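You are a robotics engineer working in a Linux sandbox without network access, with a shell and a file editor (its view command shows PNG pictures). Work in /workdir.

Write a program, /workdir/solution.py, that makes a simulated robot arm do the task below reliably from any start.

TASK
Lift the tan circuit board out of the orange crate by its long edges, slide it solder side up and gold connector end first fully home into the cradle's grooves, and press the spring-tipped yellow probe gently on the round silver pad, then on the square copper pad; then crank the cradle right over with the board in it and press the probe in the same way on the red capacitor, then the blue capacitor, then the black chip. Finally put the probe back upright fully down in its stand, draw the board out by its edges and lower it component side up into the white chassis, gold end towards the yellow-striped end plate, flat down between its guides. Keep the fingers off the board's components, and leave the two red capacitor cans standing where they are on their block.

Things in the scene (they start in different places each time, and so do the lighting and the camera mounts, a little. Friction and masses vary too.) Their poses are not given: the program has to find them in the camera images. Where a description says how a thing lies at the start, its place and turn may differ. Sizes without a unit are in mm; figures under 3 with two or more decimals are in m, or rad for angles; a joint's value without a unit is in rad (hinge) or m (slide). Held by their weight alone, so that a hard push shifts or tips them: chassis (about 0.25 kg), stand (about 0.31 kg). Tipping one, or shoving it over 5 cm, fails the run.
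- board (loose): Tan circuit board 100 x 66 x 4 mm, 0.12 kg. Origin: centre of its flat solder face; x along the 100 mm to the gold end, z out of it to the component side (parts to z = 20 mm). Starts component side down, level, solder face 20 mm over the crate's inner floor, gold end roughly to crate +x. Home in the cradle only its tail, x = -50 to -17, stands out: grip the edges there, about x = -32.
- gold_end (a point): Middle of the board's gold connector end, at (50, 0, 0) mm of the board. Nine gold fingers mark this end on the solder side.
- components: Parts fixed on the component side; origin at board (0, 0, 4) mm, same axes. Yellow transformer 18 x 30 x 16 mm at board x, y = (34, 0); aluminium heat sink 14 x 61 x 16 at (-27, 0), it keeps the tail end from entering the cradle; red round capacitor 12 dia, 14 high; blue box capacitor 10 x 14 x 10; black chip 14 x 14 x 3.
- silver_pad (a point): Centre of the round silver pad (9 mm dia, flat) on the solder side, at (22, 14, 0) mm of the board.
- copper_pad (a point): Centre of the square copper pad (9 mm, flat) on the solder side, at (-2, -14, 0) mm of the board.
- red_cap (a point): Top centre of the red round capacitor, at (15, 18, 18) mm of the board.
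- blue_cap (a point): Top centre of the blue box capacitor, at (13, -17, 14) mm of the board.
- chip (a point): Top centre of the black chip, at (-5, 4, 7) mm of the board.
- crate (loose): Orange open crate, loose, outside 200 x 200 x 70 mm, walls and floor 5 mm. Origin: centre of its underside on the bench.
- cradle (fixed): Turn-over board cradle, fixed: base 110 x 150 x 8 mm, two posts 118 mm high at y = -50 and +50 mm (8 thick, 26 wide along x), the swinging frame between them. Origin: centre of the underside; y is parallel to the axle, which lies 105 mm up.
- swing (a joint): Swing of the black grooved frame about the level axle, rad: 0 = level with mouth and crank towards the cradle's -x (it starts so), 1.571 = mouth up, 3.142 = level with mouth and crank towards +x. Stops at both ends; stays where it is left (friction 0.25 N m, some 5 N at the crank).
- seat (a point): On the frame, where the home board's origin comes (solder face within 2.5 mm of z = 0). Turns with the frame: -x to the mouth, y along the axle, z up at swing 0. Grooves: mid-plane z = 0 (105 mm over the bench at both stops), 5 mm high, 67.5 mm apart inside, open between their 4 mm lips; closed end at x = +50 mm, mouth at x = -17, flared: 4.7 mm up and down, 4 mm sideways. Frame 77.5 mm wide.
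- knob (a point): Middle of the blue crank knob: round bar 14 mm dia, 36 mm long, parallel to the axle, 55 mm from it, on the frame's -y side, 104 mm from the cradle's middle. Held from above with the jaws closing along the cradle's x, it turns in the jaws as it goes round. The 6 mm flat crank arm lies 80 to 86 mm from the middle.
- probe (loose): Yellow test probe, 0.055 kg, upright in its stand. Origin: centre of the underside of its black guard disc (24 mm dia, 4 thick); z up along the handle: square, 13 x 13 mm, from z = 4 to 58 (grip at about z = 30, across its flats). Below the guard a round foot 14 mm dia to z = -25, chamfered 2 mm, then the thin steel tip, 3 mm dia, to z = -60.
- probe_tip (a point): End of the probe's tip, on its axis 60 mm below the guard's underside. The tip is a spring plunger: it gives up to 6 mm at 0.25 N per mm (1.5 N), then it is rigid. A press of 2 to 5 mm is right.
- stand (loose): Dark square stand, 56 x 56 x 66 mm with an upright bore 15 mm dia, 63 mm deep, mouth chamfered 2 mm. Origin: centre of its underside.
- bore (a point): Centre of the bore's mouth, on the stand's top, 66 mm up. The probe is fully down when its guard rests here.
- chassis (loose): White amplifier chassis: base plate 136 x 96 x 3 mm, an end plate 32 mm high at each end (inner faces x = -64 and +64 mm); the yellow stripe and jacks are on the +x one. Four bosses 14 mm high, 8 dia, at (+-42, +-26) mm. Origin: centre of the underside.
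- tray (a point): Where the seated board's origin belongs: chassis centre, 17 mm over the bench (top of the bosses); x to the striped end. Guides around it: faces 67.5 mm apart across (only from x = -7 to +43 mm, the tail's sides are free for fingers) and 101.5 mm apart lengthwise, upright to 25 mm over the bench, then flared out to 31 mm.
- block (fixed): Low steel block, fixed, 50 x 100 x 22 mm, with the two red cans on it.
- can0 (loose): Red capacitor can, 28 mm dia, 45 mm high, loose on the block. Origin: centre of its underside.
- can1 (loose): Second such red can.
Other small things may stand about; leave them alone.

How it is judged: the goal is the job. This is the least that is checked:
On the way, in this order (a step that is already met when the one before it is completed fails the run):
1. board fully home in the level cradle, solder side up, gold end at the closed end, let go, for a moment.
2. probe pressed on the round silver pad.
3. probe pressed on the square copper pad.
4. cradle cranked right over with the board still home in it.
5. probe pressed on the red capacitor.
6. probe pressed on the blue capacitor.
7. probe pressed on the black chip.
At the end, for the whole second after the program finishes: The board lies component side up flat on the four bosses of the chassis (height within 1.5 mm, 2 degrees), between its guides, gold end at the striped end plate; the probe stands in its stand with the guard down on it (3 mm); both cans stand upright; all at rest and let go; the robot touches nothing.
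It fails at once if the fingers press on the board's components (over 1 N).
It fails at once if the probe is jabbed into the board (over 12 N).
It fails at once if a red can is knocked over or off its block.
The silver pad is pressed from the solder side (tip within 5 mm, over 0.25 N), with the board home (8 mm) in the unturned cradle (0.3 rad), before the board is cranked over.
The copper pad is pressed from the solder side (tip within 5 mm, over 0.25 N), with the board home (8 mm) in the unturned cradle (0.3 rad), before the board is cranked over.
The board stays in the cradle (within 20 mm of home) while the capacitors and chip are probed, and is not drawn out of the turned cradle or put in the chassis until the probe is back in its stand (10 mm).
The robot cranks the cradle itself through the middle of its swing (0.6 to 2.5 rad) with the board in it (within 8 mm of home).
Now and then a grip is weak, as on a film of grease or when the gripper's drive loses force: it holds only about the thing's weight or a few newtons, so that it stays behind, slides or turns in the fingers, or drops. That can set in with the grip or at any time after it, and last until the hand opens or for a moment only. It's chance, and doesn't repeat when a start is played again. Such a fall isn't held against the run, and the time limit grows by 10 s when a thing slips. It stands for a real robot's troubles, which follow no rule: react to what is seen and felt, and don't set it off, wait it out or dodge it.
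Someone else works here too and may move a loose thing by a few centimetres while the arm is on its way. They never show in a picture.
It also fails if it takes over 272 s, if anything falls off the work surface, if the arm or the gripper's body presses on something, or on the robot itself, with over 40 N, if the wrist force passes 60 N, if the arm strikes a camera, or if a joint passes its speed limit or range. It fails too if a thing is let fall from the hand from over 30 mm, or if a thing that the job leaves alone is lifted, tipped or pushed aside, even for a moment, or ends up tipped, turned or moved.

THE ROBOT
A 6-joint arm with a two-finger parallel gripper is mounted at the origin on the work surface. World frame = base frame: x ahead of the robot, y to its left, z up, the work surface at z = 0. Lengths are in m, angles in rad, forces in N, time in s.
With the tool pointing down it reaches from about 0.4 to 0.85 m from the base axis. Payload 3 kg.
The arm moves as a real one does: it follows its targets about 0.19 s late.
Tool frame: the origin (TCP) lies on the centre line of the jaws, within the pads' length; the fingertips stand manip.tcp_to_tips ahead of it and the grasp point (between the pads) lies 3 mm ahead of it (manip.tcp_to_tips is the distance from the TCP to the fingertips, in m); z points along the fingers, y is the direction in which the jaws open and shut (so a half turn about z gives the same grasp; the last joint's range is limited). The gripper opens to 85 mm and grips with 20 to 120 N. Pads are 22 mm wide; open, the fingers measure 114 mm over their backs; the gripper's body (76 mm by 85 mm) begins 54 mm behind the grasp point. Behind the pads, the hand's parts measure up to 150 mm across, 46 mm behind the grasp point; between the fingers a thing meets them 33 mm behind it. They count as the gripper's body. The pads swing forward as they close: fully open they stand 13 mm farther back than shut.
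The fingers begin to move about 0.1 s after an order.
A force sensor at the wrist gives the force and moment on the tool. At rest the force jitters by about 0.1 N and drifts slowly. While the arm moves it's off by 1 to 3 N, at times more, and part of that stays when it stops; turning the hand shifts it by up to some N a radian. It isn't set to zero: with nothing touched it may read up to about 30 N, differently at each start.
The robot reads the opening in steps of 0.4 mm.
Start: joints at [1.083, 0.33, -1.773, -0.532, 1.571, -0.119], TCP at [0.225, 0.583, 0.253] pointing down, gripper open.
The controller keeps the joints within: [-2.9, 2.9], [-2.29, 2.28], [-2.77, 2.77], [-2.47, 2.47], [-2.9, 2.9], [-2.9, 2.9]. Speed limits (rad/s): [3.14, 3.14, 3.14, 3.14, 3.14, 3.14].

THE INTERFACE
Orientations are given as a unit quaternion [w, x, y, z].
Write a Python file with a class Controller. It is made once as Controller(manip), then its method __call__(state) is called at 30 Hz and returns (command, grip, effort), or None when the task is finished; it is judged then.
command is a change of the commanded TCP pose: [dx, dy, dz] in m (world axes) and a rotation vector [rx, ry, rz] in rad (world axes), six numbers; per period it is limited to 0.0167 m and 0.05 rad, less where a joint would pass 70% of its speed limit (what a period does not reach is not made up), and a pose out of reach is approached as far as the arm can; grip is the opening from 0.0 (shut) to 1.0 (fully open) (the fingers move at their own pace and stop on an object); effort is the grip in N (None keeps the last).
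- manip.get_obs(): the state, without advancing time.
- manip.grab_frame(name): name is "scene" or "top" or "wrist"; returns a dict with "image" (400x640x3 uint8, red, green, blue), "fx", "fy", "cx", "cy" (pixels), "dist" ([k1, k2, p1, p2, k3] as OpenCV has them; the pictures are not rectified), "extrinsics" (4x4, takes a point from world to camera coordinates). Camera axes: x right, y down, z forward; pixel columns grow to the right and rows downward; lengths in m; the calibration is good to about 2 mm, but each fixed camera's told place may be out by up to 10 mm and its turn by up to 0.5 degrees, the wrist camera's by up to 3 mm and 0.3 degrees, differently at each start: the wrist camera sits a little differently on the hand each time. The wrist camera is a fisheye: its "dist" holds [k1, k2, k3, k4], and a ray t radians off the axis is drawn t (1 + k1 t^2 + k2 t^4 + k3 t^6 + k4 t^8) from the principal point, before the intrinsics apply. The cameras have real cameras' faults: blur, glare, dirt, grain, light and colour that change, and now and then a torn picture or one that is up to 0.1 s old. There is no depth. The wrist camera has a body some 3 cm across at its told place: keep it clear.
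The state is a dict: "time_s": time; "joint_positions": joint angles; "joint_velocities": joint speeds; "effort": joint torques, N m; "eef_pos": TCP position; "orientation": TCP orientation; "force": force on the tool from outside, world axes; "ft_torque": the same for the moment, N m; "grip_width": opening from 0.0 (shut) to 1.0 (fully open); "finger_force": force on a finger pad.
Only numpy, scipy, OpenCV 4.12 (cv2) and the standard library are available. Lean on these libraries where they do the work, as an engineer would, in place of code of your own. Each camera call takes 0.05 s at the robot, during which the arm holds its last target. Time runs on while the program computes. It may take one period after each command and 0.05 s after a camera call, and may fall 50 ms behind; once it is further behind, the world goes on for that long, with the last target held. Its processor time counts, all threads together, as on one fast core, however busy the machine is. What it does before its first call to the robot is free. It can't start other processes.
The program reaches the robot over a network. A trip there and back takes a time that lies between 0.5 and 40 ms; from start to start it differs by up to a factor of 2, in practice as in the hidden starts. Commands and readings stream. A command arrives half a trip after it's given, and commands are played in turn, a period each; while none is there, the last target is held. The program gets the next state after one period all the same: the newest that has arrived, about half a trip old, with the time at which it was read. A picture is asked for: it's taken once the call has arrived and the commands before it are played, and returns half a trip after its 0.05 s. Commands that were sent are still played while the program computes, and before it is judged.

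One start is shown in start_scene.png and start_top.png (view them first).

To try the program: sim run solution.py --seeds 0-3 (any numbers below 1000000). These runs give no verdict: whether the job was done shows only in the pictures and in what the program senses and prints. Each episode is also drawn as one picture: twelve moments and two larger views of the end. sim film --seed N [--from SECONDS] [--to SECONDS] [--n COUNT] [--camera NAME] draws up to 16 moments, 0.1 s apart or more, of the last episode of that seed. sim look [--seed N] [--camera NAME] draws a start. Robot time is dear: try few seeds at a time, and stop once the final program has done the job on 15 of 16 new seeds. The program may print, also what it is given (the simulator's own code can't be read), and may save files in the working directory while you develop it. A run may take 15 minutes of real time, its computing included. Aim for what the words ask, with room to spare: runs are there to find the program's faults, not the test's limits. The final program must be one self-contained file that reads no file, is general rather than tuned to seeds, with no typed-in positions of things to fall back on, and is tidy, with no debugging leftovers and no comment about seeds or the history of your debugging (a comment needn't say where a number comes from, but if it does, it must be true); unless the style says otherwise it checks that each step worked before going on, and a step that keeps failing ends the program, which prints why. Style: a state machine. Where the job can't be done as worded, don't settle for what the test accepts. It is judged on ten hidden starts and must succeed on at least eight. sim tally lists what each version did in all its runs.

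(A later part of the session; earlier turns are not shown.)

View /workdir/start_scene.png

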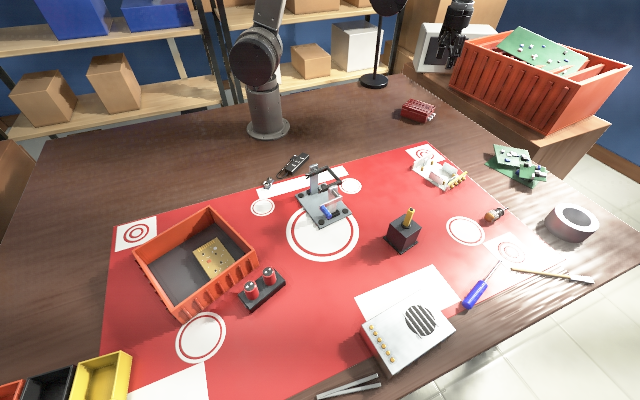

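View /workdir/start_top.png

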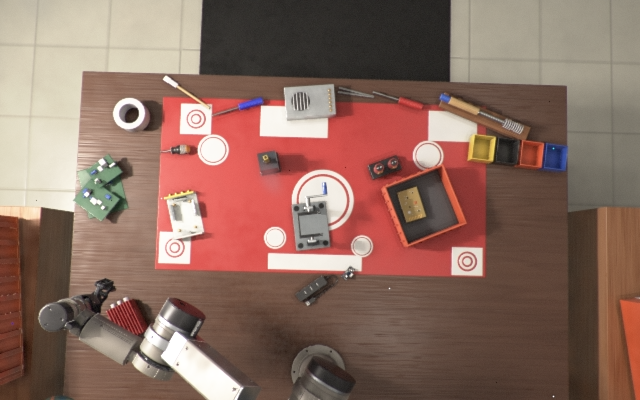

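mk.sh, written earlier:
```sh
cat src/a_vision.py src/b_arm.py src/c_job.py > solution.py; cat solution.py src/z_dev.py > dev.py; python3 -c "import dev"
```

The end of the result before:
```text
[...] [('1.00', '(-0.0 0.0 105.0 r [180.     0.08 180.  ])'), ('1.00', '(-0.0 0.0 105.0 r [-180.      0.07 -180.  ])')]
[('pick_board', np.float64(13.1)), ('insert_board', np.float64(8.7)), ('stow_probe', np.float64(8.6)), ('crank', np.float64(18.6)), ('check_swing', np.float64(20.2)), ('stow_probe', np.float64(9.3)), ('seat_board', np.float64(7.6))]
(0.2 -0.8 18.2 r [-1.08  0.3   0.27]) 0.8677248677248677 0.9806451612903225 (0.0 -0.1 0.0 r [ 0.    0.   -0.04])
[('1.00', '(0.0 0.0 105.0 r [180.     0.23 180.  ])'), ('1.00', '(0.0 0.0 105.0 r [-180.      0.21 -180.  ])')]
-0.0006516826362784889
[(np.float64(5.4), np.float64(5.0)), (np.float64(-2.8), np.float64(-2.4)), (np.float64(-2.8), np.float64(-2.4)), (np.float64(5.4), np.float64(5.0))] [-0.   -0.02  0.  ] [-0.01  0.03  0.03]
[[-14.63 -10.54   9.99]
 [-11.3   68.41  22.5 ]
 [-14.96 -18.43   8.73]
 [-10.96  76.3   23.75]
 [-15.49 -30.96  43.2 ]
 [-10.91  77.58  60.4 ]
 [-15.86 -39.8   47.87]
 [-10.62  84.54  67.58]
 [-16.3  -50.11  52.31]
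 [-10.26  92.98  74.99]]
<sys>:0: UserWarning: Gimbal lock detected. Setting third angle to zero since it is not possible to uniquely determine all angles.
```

```bash
cd /workdir && sh mk.sh && wc -l src/*.py solution.py && cat src/c_job.py
```

```bash
cd /workdir && cat src/b_arm.py; cat src/z_dev.py; cat dv.py lg.py fr.py ed.py
```

```bash
cd /workdir && cat src/a_vision.py
```

```text
   427 src/a_vision.py
   244 src/b_arm.py
   832 src/c_job.py
    35 src/z_dev.py
  1503 solution.py
  3041 total


# --------------------------------------------------------------------- job

BOARD_WIDTH = 66 * MM
BOARD_GRIP_X = -33 * MM
BOARD_OPENING = 74 * MM
BOARD_BITE = 7.5 * MM  # fingertips past the board's mid-plane
PINCH = (0, 0, tips_ahead(BOARD_WIDTH) - BOARD_BITE)  # where the pads hold the board, in the tool frame
FLOOR_HEIGHT = 5 * MM  # in the crate
BOARD_HEIGHT = 20 * MM  # with its components
TRAY_HEIGHT = 17 * MM
STANDOFF = 70 * MM  # from home to where the board is just clear of the cradle's mouth

HANDLE_WIDTH = 13 * MM
PROBE_GRIP = shift(z=33 * MM) @ FLIP  # the hand in the probe's frame
PROBE_OPENING = 45 * MM
TIP_LENGTH = 60 * MM
TIP_STIFFNESS = 250.0
PRESS_DEPTH = 3.5 * MM

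KNOB_WIDTH = 14 * MM
KNOB_OPENING = 36 * MM
KNOB_SQUEEZE = 9.0

CLEAR_HEIGHT = 0.135  # above everything on the bench
MAX_SETBACKS = 5

TestPoint = namedtuple("TestPoint", "name swing place")
TEST_POINTS = (
    TestPoint("silver pad", 0.0, (22, 14, 0)),
    TestPoint("copper pad", 0.0, (-2, -14, 0)),
    TestPoint("red capacitor", np.pi, (15, 18, 18)),
    TestPoint("blue capacitor", np.pi, (13, -17, 14)),
    TestPoint("black chip", np.pi, (-5, 4, 7)),
)


class Setback(Exception):
    """A step did not work out; the machine goes on in the given state, or repeats the step."""

    def __init__(self, reason, state=None):
        super().__init__(reason)
        self.state = state


def require(condition, reason, state=None):
    if not condition:
        raise Setback(reason, state)


def degrees(stop, step, start=0):
    return np.arange(start, stop, step) * DEG


def solder_side_up(board):
    return board[2, 2] < 0


def lying(xy, yaw, floor, solder_up):
    """The pose of a board that lies flat on a floor."""
    return downward((*xy[:2], floor + BOARD_HEIGHT), yaw) if solder_up else upright((*xy[:2], floor), yaw)


def board_grip(board, backward=False, x=BOARD_GRIP_X):
    """The hand pose that takes a board by its edges from above, the camera over the gold end unless backward."""
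    pinch = board @ shift(x, 0, 2 * MM) @ (np.eye(4) if solder_side_up(board) else FLIP)
    return pinch @ turn(z=np.pi * backward) @ shift(z=-PINCH[2])


def above_floor(hand, opening, floor):
    """The hand pose, raised if need be so that the fingertips clear a floor."""
    lowest = apply(hand, hand_points(opening))[:, 2].min()
    return shift(z=max(0.0, floor + MM - lowest)) @ hand


def lowest_point(T, parts):
    return min(apply(T, part.corners)[:, 2].min() for part in parts)


class Controller:
    """The state machine. A state is a generator that yields once per period and returns the next state."""

    def __init__(self, manip):
        self.manip = manip
        self.arm = Arm()
        self.mount = np.eye(4)  # correction of the wrist camera's told pose
        self.cradle = self.crate = self.stand = self.chassis = self.block = self.board = self.probe = None
        self.parked = None  # a hand pose that is out of the top camera's way
        self.swing = 0.0
        self.in_cradle = False
        self.board_seen = False  # closely enough to tell its ends apart
        self.board_flat = True  # known to lie flat in the crate
        self.held = None  # pose of the held thing in the tool frame
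        self.probe_yaw = 0.0  # at which the held probe is carried
        self.on_loss = None  # the state to go to if the held thing is lost
        self.to_test = deque(TEST_POINTS)
        self.machine = self.run()

    def __call__(self, state):
        self.arm.update(state)
        if next(self.machine, True):
            return None
        return self.arm.command(), self.arm.opening / FULL_OPENING, self.arm.effort

    def run(self):
        setbacks = Counter()
        state = self.survey
        while state:
            self.say(state.__name__)
            try:
                state = yield from state()
                continue
            except GripLost:
                self.arm.halt()
                setback = Setback("the thing slipped out of the fingers", self.on_loss)
            except Setback as raised:
                setback = raised
            self.say(f"{state.__name__}: {setback}")
            setbacks[state] += 1
            if setbacks[state] > MAX_SETBACKS:
                self.say(f"giving up, {state.__name__} keeps failing: {setback}")
                return
            state = setback.state or state
        self.say("done")

    def say(self, text):
        print(f"{self.arm.state['time_s']:6.1f} s  {text}")

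    def next_in_cradle(self):
        """What comes next while the board is home in the cradle and the hand is empty."""
        if self.swing != self.wanted_swing():
            return self.crank
        return self.pick_probe if self.to_test else self.draw_board

    def wanted_swing(self):
        if not self.in_cradle:
            return 0.0 if solder_side_up(self.board) else np.pi
        return self.to_test[0].swing if self.to_test else np.pi

    def chassis_ready(self):
        return not self.to_test and not solder_side_up(self.board)

    # ---- moving

    def go(self, goal, speed=0.4, limit=20.0):
        if not (yield from self.arm.move(goal, speed, limit)):
            yield from self.arm.move(shift(z=0.01) @ self.arm.target, 0.05)
            raise Setback("the hand bumped into something")

    def rise(self, height):
        lift = height - self.arm.target[2, 3]
        if lift > 2 * MM:
            yield from self.arm.move(shift(z=lift) @ self.arm.target, 0.25)

    def travel(self, goal, hanging=25 * MM, opening=None):
        """Goes up, across and down; hanging is how far the hand or its load may reach below the TCP."""
        height = CLEAR_HEIGHT + hanging
        yield from self.rise(height)
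        self.arm.opening = opening or self.arm.opening
        yield from self.go(shift(z=max(0.0, height - goal[2, 3])) @ goal)
        if height > goal[2, 3]:
            yield from self.go(goal, 0.2)
        yield from self.arm.rest()

    def descend(self, grip, tight=False):
        """Comes down on a grip, ready to stop at a light touch; slowly if there is little room."""
        self.arm.tare()
        if tight:
            yield from self.go(shift(z=0.02) @ grip, 0.06, 8.0)
        yield from self.go(grip, 0.018 if tight else 0.07, 8.0)
        yield from self.arm.settle(0.8 * MM)

    def viewpoint(self, xy, yaw, height, ahead=25 * MM):
        """A hand pose, at the nearest yaw the wrist allows, that has the point in plain view."""
        hand = downward((*xy[:2], height), yaw)
        excess = self.arm.wrist_angle(hand) - np.clip(self.arm.wrist_angle(hand), -2.6, 2.6)
        hand = hand @ turn(z=-excess) @ shift(x=-ahead)
        hand[:2, 3] *= np.clip(norm(hand[:2, 3]), *REACH) / norm(hand[:2, 3])
        return hand

    def handiest(self, hands):
        """Of equivalent hand poses, the one that the wrist reaches soonest."""
        return min(hands, key=lambda T: self.arm.wrist_travel(T) + 10 * (abs(self.arm.wrist_angle(T)) > 2.4))

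    def obstacles(self):
        things = ((self.crate, CRATE_WALLS), (self.chassis, CHASSIS_WALLS), (self.block, [CANS]),
                  (self.stand, STAND + placed(shift(z=STAND_HEIGHT), [HANDLE])),
                  (self.cradle, [CRADLE_BASE] + POSTS + placed(shift(z=AXLE_HEIGHT) @ turn(y=self.swing), FRAME)))
        return [(T, part) for T, parts in things for part in parts]

    def room_for(self, hand, opening):
        """How far the hand stays from the things on the bench; very negative if it is out of reach."""
        if not self.arm.can_reach(hand):
            return -1.0
        return clearance(apply(hand, hand_points(opening)), self.obstacles())

    # ---- looking

    def look(self, blockers=(), fingers=SIDES):
        hand = placed(self.arm.hand, finger_parts(self.arm.width, fingers))
        return View(self.manip.grab_frame("wrist"), self.mount, hand + list(blockers))

    def look_past(self, load):
        return self.look(placed(self.arm.hand @ self.held, load))

    @staticmethod
    def scan(view, marks, yaws, taken=()):
        """Searches the whole work area in the top camera's view, away from the things already found."""
        def allowed(x, y):
            free = [np.hypot(x - T[0, 3], y - T[1, 3]) > 0.095 for T in taken]
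            return np.all([np.hypot(x, y) > 0.36, np.hypot(x, y) < 0.86, *free], axis=0)

        return search(view, marks, (0.53, 0), (0.32, 0.62), yaws, 4 * MM, allowed)

    def frame_pose(self, swing):
        return self.cradle @ shift(z=AXLE_HEIGHT) @ turn(y=swing)

    def home_pose(self):
        """The board home in the frame, midway between the grooves' lips."""
        return self.frame_pose(self.swing) @ shift(SEAT_X, 0, 2 * MM) @ FLIP

    def cradle_blockers(self):
        return placed(self.frame_pose(self.swing), FRAME)

    def measure_swing(self):
        """Finds the swing from the knob; near a stop it is taken to be at the stop."""
        guesses = [self.frame_pose(swing) for swing in degrees(181, 10)]
        found = best_fit([self.look()], KNOB + CRANK, guesses, (0, 0, 0, 0, 0.1, 0), (8, 4, 3), 3)
        require(found.share > 0.4, "the crank's knob is not to be seen")
        along = (inv(self.cradle) @ found.pose)[:3, 0]
        swing = wrap(np.arctan2(-along[2], along[0]) - np.pi / 2) + np.pi / 2
        self.swing = 0.0 if swing < 2.5 * DEG else np.pi if swing > 177.5 * DEG else swing

    def find_crate(self, view):
        """Follows the crate if it is in view."""
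        if norm(gap(self.crate, self.arm.hand)[0][:2]) < 0.15:
            view.block(placed(self.board, [SLAB]))
            floor = [mark([CRATE_FLOOR], FLOOR_HEIGHT, 25)]
            rough = search(view, floor, self.crate[:2, 3], 0.06, yaw_of(self.crate) + degrees(21, 2.5, -20), 3 * MM)[1]
            found = fit([view], [CRATE_FLOOR], rough, ON_BENCH, spacing=8)
            if found.share > 0.5:
                self.crate = found.pose

    def find_board(self, earlier=()):
        """Finds the board near where it was last seen; returns the view, to be used with the next one."""
        view, known = self.look(), self.board
        heights = [known[2, 3]] if self.board_flat or earlier else [0.004, 0.022, 0.045, 0.08, 0.115]
        sides = [solder_side_up(known)] if self.board_flat or earlier else [True, False]
        (score, rough), height = max(((search(view, [mark([SLAB], h, 40)], known[:2, 3], 0.07, degrees(180, 6), 2 * MM), h)
                                      for h in heights), key=lambda found: found[0][0])
        freedom = ON_BENCH if self.board_flat else LOOSE
        candidates = []
        for solder_up in sides:
            level = shift(z=height) @ rough @ (FLIP if solder_up else np.eye(4))
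            tilts = [(0, 0)] if self.board_flat else [(0, 0), (0.4, 0), (-0.4, 0), (0, 0.4), (0, -0.4)]
            guesses = [level @ turn(*tilt) for tilt in tilts] + [known] * len(earlier)
            outline = best_fit([view], [SLAB], guesses, freedom, (16, 10, 6, 3)).pose
            for T in (outline, outline @ turn(z=np.pi)):
                familiar = self.board_seen and close_to(T, known, 0.06, 30 * DEG)
                candidates.append((contrast_of(view, PADS if solder_up else COMPONENTS[:2], T) + 15 * familiar, T))
        best = max(candidates, key=lambda candidate: candidate[0])[1]
        views = [view, *earlier] if not self.board_flat and close_to(best, known, 8 * MM, 10 * DEG) else [view]
        found = fit(views, BOARD, best, freedom)
        require(score > 0.2 and found.share > 0.45, "the board is not to be seen", self.seek_board)
        self.board, self.board_seen = found.pose, True
        return view

    def fit_board_in_cradle(self):
        guesses = [self.home_pose() @ shift(x=-out * MM) for out in (0, 8, 16, 24, 32, 40)]
        return best_fit([self.look(self.cradle_blockers())], BOARD, guesses, (0.005, 0.001, 0, 0, 0, 0.01))

    def find_board_in_cradle(self):
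        """Updates the board's pose and returns how far it is from home."""
        found = self.fit_board_in_cradle()
        require(found.share > 0.45, "the board is not in the cradle", self.seek_board)
        self.board, self.in_cradle = found.pose, True
        return -(inv(self.home_pose()) @ self.board)[0, 3]

    def find_stand(self, view, marks):
        return search(view, marks, self.stand[:2, 3], 0.07, degrees(90, 7.5), 2 * MM)[1]

    def find_empty_stand(self, view):
        found = best_fit([view], STAND + [BORE], [self.find_stand(view, STAND_MARKS), self.stand], ON_BENCH, (8, 4, 3))
        require(found.share > 0.45, "the stand does not match its picture")
        self.stand = found.pose

    def fit_probe_in_stand(self):
        """Finds the stand and fits the probe, fully down in it."""
        view = self.look()
        rough = self.find_stand(view, STAND_MARKS + PROBE_MARKS)
        stand = fit([view], STAND + placed(shift(z=STAND_HEIGHT), [rod(0, 0, (0, 58), 20)]), rough, ON_BENCH)
        if stand.share > 0.45:
            self.stand = stand.pose
        guesses = [self.stand @ shift(z=STAND_HEIGHT) @ turn(z=yaw) for yaw in degrees(90, 22.5)]
        return best_fit([view], PROBE_TOP, guesses, (0.001, 0.001, 0, 0, 0, 0.5), (6, 3, 2), 3)

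    def find_probe(self):
        found = self.fit_probe_in_stand()
        require(found.share > 0.55, "the probe is not down in its stand", self.seek_probe)
        self.probe = found.pose

    def spot_lying_probe(self, centre, span):
        """Whether the probe is seen lying on the bench or on the cradle's frame; if so, its rough pose is kept."""
        view, results = self.look(), []
        for height in (0.014, 0.118):
            marks = [mark(placed(LYING, [part]), height, 30, part.cues[0]) for part in (HANDLE, GUARD, FOOT)]
            score, T = search(view, marks, centre, span, degrees(360, 10), 2 * MM)
            results.append((score, shift(z=height) @ T @ LYING))
        score, rough = max(results, key=lambda result: result[0])
        if score > 0.45:
            self.probe = rough
        return score > 0.45

    def find_chassis(self, view):
        yaws = yaw_of(self.chassis) + degrees(33, 4, -32)
        score, rough = search(view, CHASSIS_MARKS, self.chassis[:2, 3], 0.07, yaws, 2 * MM)
        found = fit([view], CHASSIS, rough, ON_BENCH)
        require(score > 0.25 and found.count > 40, "the chassis is not to be seen")
        self.chassis = found.pose

    def board_slip(self, blockers=()):
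        """Looks at the board in the hand and takes any slip into account; returns its size in m."""
        view, hand = self.look(blockers), self.arm.hand
        freedom = (0.004, 0.001, 0.003, 0.005, 0.05, 0.01)
        found = best_of(fit([view], BOARD, hand @ self.held, freedom, reaches) for reaches in ((3, 3), (12, 6, 3)))
        if found.share < 0.7:
            down = -np.sign(self.held[0, 0])
            guesses = [hand @ shift(*PINCH) @ shift(z=slide) @ turn(y=down * droop) @ inv(shift(*PINCH)) @ self.held
< truncated lines 336-560 >
...nv(self.home_pose()) @ self.arm.hand @ self.held)[0, 3]
        if out > 0.025:
            yield from self.arm.push((out - STANDOFF) * inward, 0.03, 15.0)
            raise Setback("the board did not enter the grooves")
        return (yield from self.push_home())

    def push_home(self):
        """Pushes the held board against the closed end and lets go."""
        out = -(inv(self.home_pose()) @ self.arm.target @ self.held)[0, 3]
        yield from self.arm.push((out + 2 * MM) * self.home_pose()[:3, 0], 0.01, 5.0)
        yield from self.arm.jaws(BOARD_OPENING)
        return self.check_board_home

    def hover_over_tail(self):
        yield from self.travel(shift(z=0.055) @ board_grip(self.home_pose()), opening=BOARD_OPENING)
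        return self.find_board_in_cradle()

    def check_board_home(self):
        out = yield from self.hover_over_tail()
        require(out < 2 * MM, f"the board is {out / MM:.1f} mm short of home", self.reseat_board)
        return self.next_in_cradle()

    def reseat_board(self):
        yield from self.hover_over_tail()
        yield from self.grasp_board(board_grip(self.board))
        return (yield from self.push_home())

    def draw_board(self):
        yield from self.hover_over_tail()
        yield from self.grasp_board(board_grip(self.board))
        outward = -self.home_pose()[:3, 0]
        yield from self.arm.push(0.03 * outward, 0.035, 15.0)
        if self.board_slip(self.cradle_blockers()) > 3 * MM:
            yield from self.push_home()
            raise Setback("the board slid in the fingers")
        out = -(inv(self.home_pose()) @ self.arm.target @ self.held)[0, 3]
        if (yield from self.arm.push((STANDOFF - out) * outward, 0.035, 15.0)):
            raise Setback("the board jammed in the grooves", self.insert_board)
        self.in_cradle = False
        return self.seat_board

    def seat_board(self):
        def hand_at(x, y, z):
            return self.chassis @ shift(x, y, TRAY_HEIGHT + z) @ inv(self.held)

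        yield from self.travel(hand_at(0.025, 0.1, 0.2), 0.09)
        self.check_board_grip(12 * DEG)
        self.find_chassis(self.look_past(BOARD))
        yield from self.go(hand_at(0.015, 0.08, 0.135))
        yield from self.arm.rest()
        beside = self.look_past(BOARD)
        self.find_chassis(beside)
        yield from self.go(hand_at(-0.018, 0, 0.13))
        yield from self.go(hand_at(-0.018, 0, 0.035), 0.2, 8.0)
        yield from self.arm.rest()
        self.check_board_grip(12 * DEG)
        above = self.look_past(BOARD)
        bosses = fit([above], BOSSES, self.chassis, (0.002, 0.002, 0, 0, 0, 0.01), (5, 3), spacing=3)
        require(bosses.share > 0.3 and close_to(bosses.pose, self.chassis, 3 * MM, 2 * DEG), "the chassis has been moved")
        self.chassis = fit([beside, above], CHASSIS, self.chassis, ON_BENCH, (4, 3)).pose
        yield from self.go(hand_at(0, 0, 0.02), 0.1, 8.0)
        yield from self.arm.settle()
        blocked = yield from self.arm.push((0, 0, -0.017), 0.015, 6.0)
        if not blocked:
            yield from self.arm.push((0, 0, -0.006), 0.006, 3.0)
        yield from self.arm.rest()
        height = (self.arm.hand @ self.held)[2, 3] - TRAY_HEIGHT
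        require(height < 3 * MM, f"the board stopped {height / MM:.1f} mm above the bosses")
        yield from self.arm.jaws(BOARD_OPENING)
        return self.check_board_seated

    def check_board_seated(self):
        yield from self.rise(0.15)
        yield from self.go(self.viewpoint(self.chassis[:2, 3], yaw_of(self.chassis), 0.15, 0.02))
        yield from self.arm.rest()
        view = self.look()
        found = fit([view], BOARD, self.chassis @ shift(z=TRAY_HEIGHT), (0.003, 0.003, 0.003, 0.03, 0.03, 0.03))
        self.board, self.board_flat = found.pose, False
        require(found.share > 0.45, "the board is not to be seen in the chassis", self.pick_board)
        view.block(placed(self.board, [SLAB]))
        self.chassis = fit([view], CHASSIS, self.chassis, ON_BENCH).pose
        require(close_to(self.board, self.chassis @ shift(z=TRAY_HEIGHT), 3.5 * MM, 2.5 * DEG),
                "the board does not lie flat between the guides", self.pick_board)
        return None

    # ---- states: the crank

    def crank(self):
        """Takes the knob in a light grip, in which it can turn, and cranks to the wanted stop."""
        arm, goal = self.arm, self.wanted_swing()
        start = self.swing if goal else np.pi - self.swing  # progress counts from the other stop
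        error = np.zeros(3)

        def hand_at(progress):
            """On the way up the knob rolls down the pad that pushes it, so the hand climbs a little faster."""
            knob = apply(self.frame_pose(progress if goal else np.pi - progress), (-CRANK_RADIUS, KNOB_Y, 0))
            climb = (9 * min(progress, 1.1) - 4) * MM
            return downward(knob + error + (0, 0, climb), yaw_of(self.cradle) - np.pi / 2)

        def arc():
            """Between 20 and 90 degrees one pad pushes alone: clamped, the knob would wedge there."""
            progress = start
            while progress < np.pi:
                pushing = 20 * DEG < progress < 90 * DEG
                arm.squeeze = None if pushing else KNOB_SQUEEZE
                if pushing:
                    arm.opening = min(arm.opening + 0.1 * MM, KNOB_WIDTH + 1.5 * MM)
                progress += PERIOD * min(0.85, 0.22 + 0.6 * (progress - start), 0.2 + 1.2 * (np.pi - progress))
                yield hand_at(min(progress, np.pi))

        yield from self.travel(shift(z=0.045) @ hand_at(start), 0.035, KNOB_OPENING)
        frame = self.frame_pose(self.swing)
        knob = fit([self.look()], KNOB, frame, (0.002, 0, 0, 0, 0, 0))
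        if knob.share > 0.6:
            error += (gap(frame, knob.pose)[0] @ self.cradle[:3, 0]) * self.cradle[:3, 0]
        yield from self.descend(hand_at(start))
        arm.effort = 20.0
        yield from arm.jaws(KNOB_WIDTH - 0.2 * MM)
        arm.squeeze, arm.least_width, self.on_loss = KNOB_SQUEEZE, KNOB_WIDTH - 3 * MM, self.check_swing
        yield from arm.wait(0.4)
        if not (yield from arm.follow(arc(), 30.0)):
            yield from arm.push((0, 0, -0.012), 0.008, 12.0)
        return self.check_swing

    def check_swing(self):
        yield from self.arm.jaws(KNOB_OPENING)
        yield from self.rise(self.arm.target[2, 3] + 0.035)
        aslant = apply(self.cradle, (-0.05 if self.wanted_swing() else 0.05, -0.05, 0))
        yield from self.travel(self.viewpoint(aslant, yaw_of(self.cradle) - np.pi / 2, 0.215, 0.0), 0.07, BOARD_OPENING)
        self.measure_swing()
        require(self.swing == self.wanted_swing(), f"the cradle stands at {self.swing:.2f} rad", self.crank)
        return self.check_board_home if self.in_cradle else self.pick_board

    # ---- states: the probe

    def probe_grips(self):
        return [self.probe @ turn(z=yaw) @ PROBE_GRIP for yaw in degrees(360, 90)]

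    def holding_probe_at(self, tip):
        """The hand pose that holds the probe upright with its tip at a point."""
        return upright(np.add(tip, (0, 0, TIP_LENGTH)), self.probe_yaw) @ inv(self.held)

    def carry_probe(self, tip):
        """Lifts the tip clear, carries it across and lowers it to a point."""
        yield from self.travel(self.holding_probe_at(tip), norm(apply(self.held, (0, 0, -TIP_LENGTH))) + 5 * MM)

    def choose_probe_yaw(self, tips):
        """Turns the held probe as little as is needed for the arm to bring its tip to all the points."""
        across = (self.arm.target @ self.held)[:2, 1]
        for change in sorted(degrees(181, 20, -160), key=abs):
            self.probe_yaw = np.arctan2(-across[0], across[1]) + change
            hands = [self.holding_probe_at(tip) for tip in tips]
            if all(self.room_for(T, HANDLE_WIDTH) > -8 * MM and abs(self.arm.wrist_angle(T)) < 2.6 for T in hands):
                return
        raise Setback("the arm cannot bring the probe there")

    def pick_probe(self):
        yield from self.travel(self.viewpoint(self.stand[:2, 3], yaw_of(self.arm.target), 0.19), opening=PROBE_OPENING)
        self.find_probe()
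        yield from self.travel(shift(z=0.062) @ self.handiest(self.probe_grips()))
        planned = self.probe
        self.find_probe()
        require(norm(gap(planned, self.probe)[0]) < 4 * MM, "the stand has been moved")
        yield from self.descend(min(self.probe_grips(), key=self.arm.wrist_travel))
        if not (yield from self.arm.grasp(HANDLE_WIDTH, 40.0)):
            yield from self.arm.jaws(PROBE_OPENING)
            raise Setback("the fingers missed the probe")
        self.held, self.on_loss = inv(PROBE_GRIP), self.seek_probe
        yield from self.arm.push((0, 0, 0.028), 0.05, 10.0)
        if self.probe_slip():
            yield from self.arm.push((0, 0, STAND_HEIGHT - (self.arm.target @ self.held)[2, 3]), 0.02, 3.0)
            yield from self.arm.jaws(PROBE_OPENING)
            raise Setback("the probe slid in the fingers")
        return self.press

    def press(self):
        point = self.to_test[0]
        spot = apply(self.board, np.array(point.place) * MM)
        self.choose_probe_yaw([spot])
        yield from self.carry_probe(spot + (0, 0, 0.012))
        require(not self.probe_slip(), "the probe has slipped in the fingers", self.stow_probe)
        yield from self.go(self.holding_probe_at(spot + (0, 0, 0.002)), 0.04, 5.0)
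        yield from self.arm.settle()
        yield from self.arm.wait(0.2)
        self.arm.tare()
        step, depth = 0.002 + PRESS_DEPTH, 0.0
        for _ in range(4):
            yield from self.arm.push((0, 0, -step), 0.007, 1.4, 0.0)
            yield from self.arm.wait(0.45)
            depth = self.arm.force(8)[2] / TIP_STIFFNESS
            if depth > 2.4 * MM:
                break
            step = min(PRESS_DEPTH - depth, 2 * MM)
        yield from self.arm.move(shift(z=0.008) @ self.arm.target, 0.04)
        require(depth > 2 * MM, f"the probe did not meet the {point.name}")
        self.say(f"pressed the {point.name} by {depth / MM:.1f} mm")
        self.to_test.popleft()
        return self.press if self.to_test and self.wanted_swing() == self.swing else self.stow_probe

    def stow_probe(self):
        def over_bore(height):
            return self.stand[:3, 3] + (0, 0, STAND_HEIGHT + height)

        def follow_stand():
            """With the hand aslant the camera looks past the stand, which was found before."""
            if self.held[2, 2] < -0.95:
                self.find_empty_stand(self.look_past(PROBE + [rod(0, 0, (-60, -24), 4)]))

        self.choose_probe_yaw([over_bore(0.075), over_bore(-TIP_LENGTH)])
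        yield from self.carry_probe(over_bore(0.075))
        self.probe_slip()
        follow_stand()
        yield from self.carry_probe(over_bore(0.012))
        planned = self.stand
        self.probe_slip()
        follow_stand()
        require(norm(gap(planned, self.stand)[0]) < 4 * MM, "the stand has been moved")
        yield from self.go(self.holding_probe_at(over_bore(0.004)), 0.05, 5.0)
        yield from self.arm.settle()
        for distance, speed, stop in ((0.012, 0.02, 2.0), (0.022, 0.05, 5.0), (0.026, 0.025, 6.0), (0.008, 0.008, 3.0)):
            if (yield from self.arm.push((0, 0, -distance), speed, stop)):
                break
        height = (self.arm.hand @ self.held)[2, 3] - STAND_HEIGHT
        require(height < 0.012, f"the probe stopped {height / MM:.0f} mm short of its seat")
        yield from self.arm.jaws(PROBE_OPENING)
        return self.check_probe_stowed

    def check_probe_stowed(self):
        yield from self.rise(0.16)
        yield from self.travel(self.viewpoint(self.stand[:2, 3], self.arm.heading(self.arm.target), 0.17, 0.015))
        self.find_probe()
        return self.next_in_cradle()

    def seek_probe(self):
        """Looks for a probe that has fallen: in its stand, around where it was lost, and round the cradle and stand."""
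        lost = self.arm.hand[:2, 3]
        yield from self.arm.jaws(PROBE_OPENING)
        yield from self.travel(self.viewpoint(self.stand[:2, 3], 0.0, 0.19), 0.07)
        if self.fit_probe_in_stand().share > 0.55:
            return self.next_in_cradle()
        self.find_empty_stand(self.look())
        for spot, yaw in product((lost, self.cradle[:2, 3], self.stand[:2, 3]), (1.4, -1.4)):
            yield from self.travel(self.viewpoint(spot, np.arctan2(spot[1], spot[0]) + yaw, 0.26))
            if self.spot_lying_probe(spot, 0.2):
                return self.recover_probe
        raise Setback("the probe is nowhere to be seen")

    def recover_probe(self):
        """Takes a lying probe with the hand aslant, so that it can be turned upright."""
        views = []
        for aside in (0.06, -0.06):
            hand = self.viewpoint(self.probe[:2, 3], self.arm.heading(self.arm.target), 0.17 + 0.4 * self.probe[2, 3])
            yield from self.travel(hand @ shift(y=aside))
            views.append(self.look())
        require(self.spot_lying_probe(self.probe[:2, 3], 0.09), "the probe is not where it seemed to lie", self.seek_probe)
        sight = self.probe[:3, 3] - inv(views[-1].extrinsics)[:3, 3]
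        guesses = [shift(*(sight * (height * MM - self.probe[2, 3]) / sight[2])) @ self.probe for height in range(8, 136, 7)]
        found = best_fit(views, PROBE, guesses, (0.005, 0.005, 0.005, 0.2, 0.2, 0.1), spacing=4)
        require(found.share > 0.4, "the lying probe does not match its pictures", self.seek_probe)
        axis = found.pose[:3, 2]
        along = upright(found.pose[:3, 3], np.arctan2(-axis[1], -axis[0]))
        self.probe = along @ turn(y=np.arcsin(axis[2])) @ LYING
        grips = [self.slanted_grip(along, slant, half) for slant in degrees(9, -12, 45) for half in (0, np.pi)]
        rooms = [min(self.room_for(T, 0.026), self.room_for(shift(z=0.12) @ T, 0.026), 0.0) for T in grips]
        require(max(rooms) > -6 * MM, "there is no room for the fingers at the probe", self.seek_probe)
        grip = grips[int(np.argmax(rooms))]
        yield from self.travel(shift(z=0.03) @ grip, 0.05, 0.026)
        yield from self.descend(grip, tight=True)
        if not (yield from self.arm.grasp(HANDLE_WIDTH, 50.0)):
            raise Setback("the fingers missed the probe", self.seek_probe)
        self.held, self.on_loss = inv(grip) @ self.probe, self.seek_probe
        return self.stow_probe

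    def slanted_grip(self, along, slant, half):
        """A grip on the lying probe's handle, the fingers slanting towards its tip and their corners just off the floor."""
        middle = apply(self.probe, (0, 0, 33 * MM))
        floor = max(0.0, min(middle[2] - 9 * MM, lowest_point(self.probe, PROBE)))
        hand = downward((*middle[:2], floor + 1.2 * MM), yaw_of(along)) @ turn(y=slant)
        return hand @ shift(11 * MM, 0, -tips_ahead(0)) @ turn(z=half)
```

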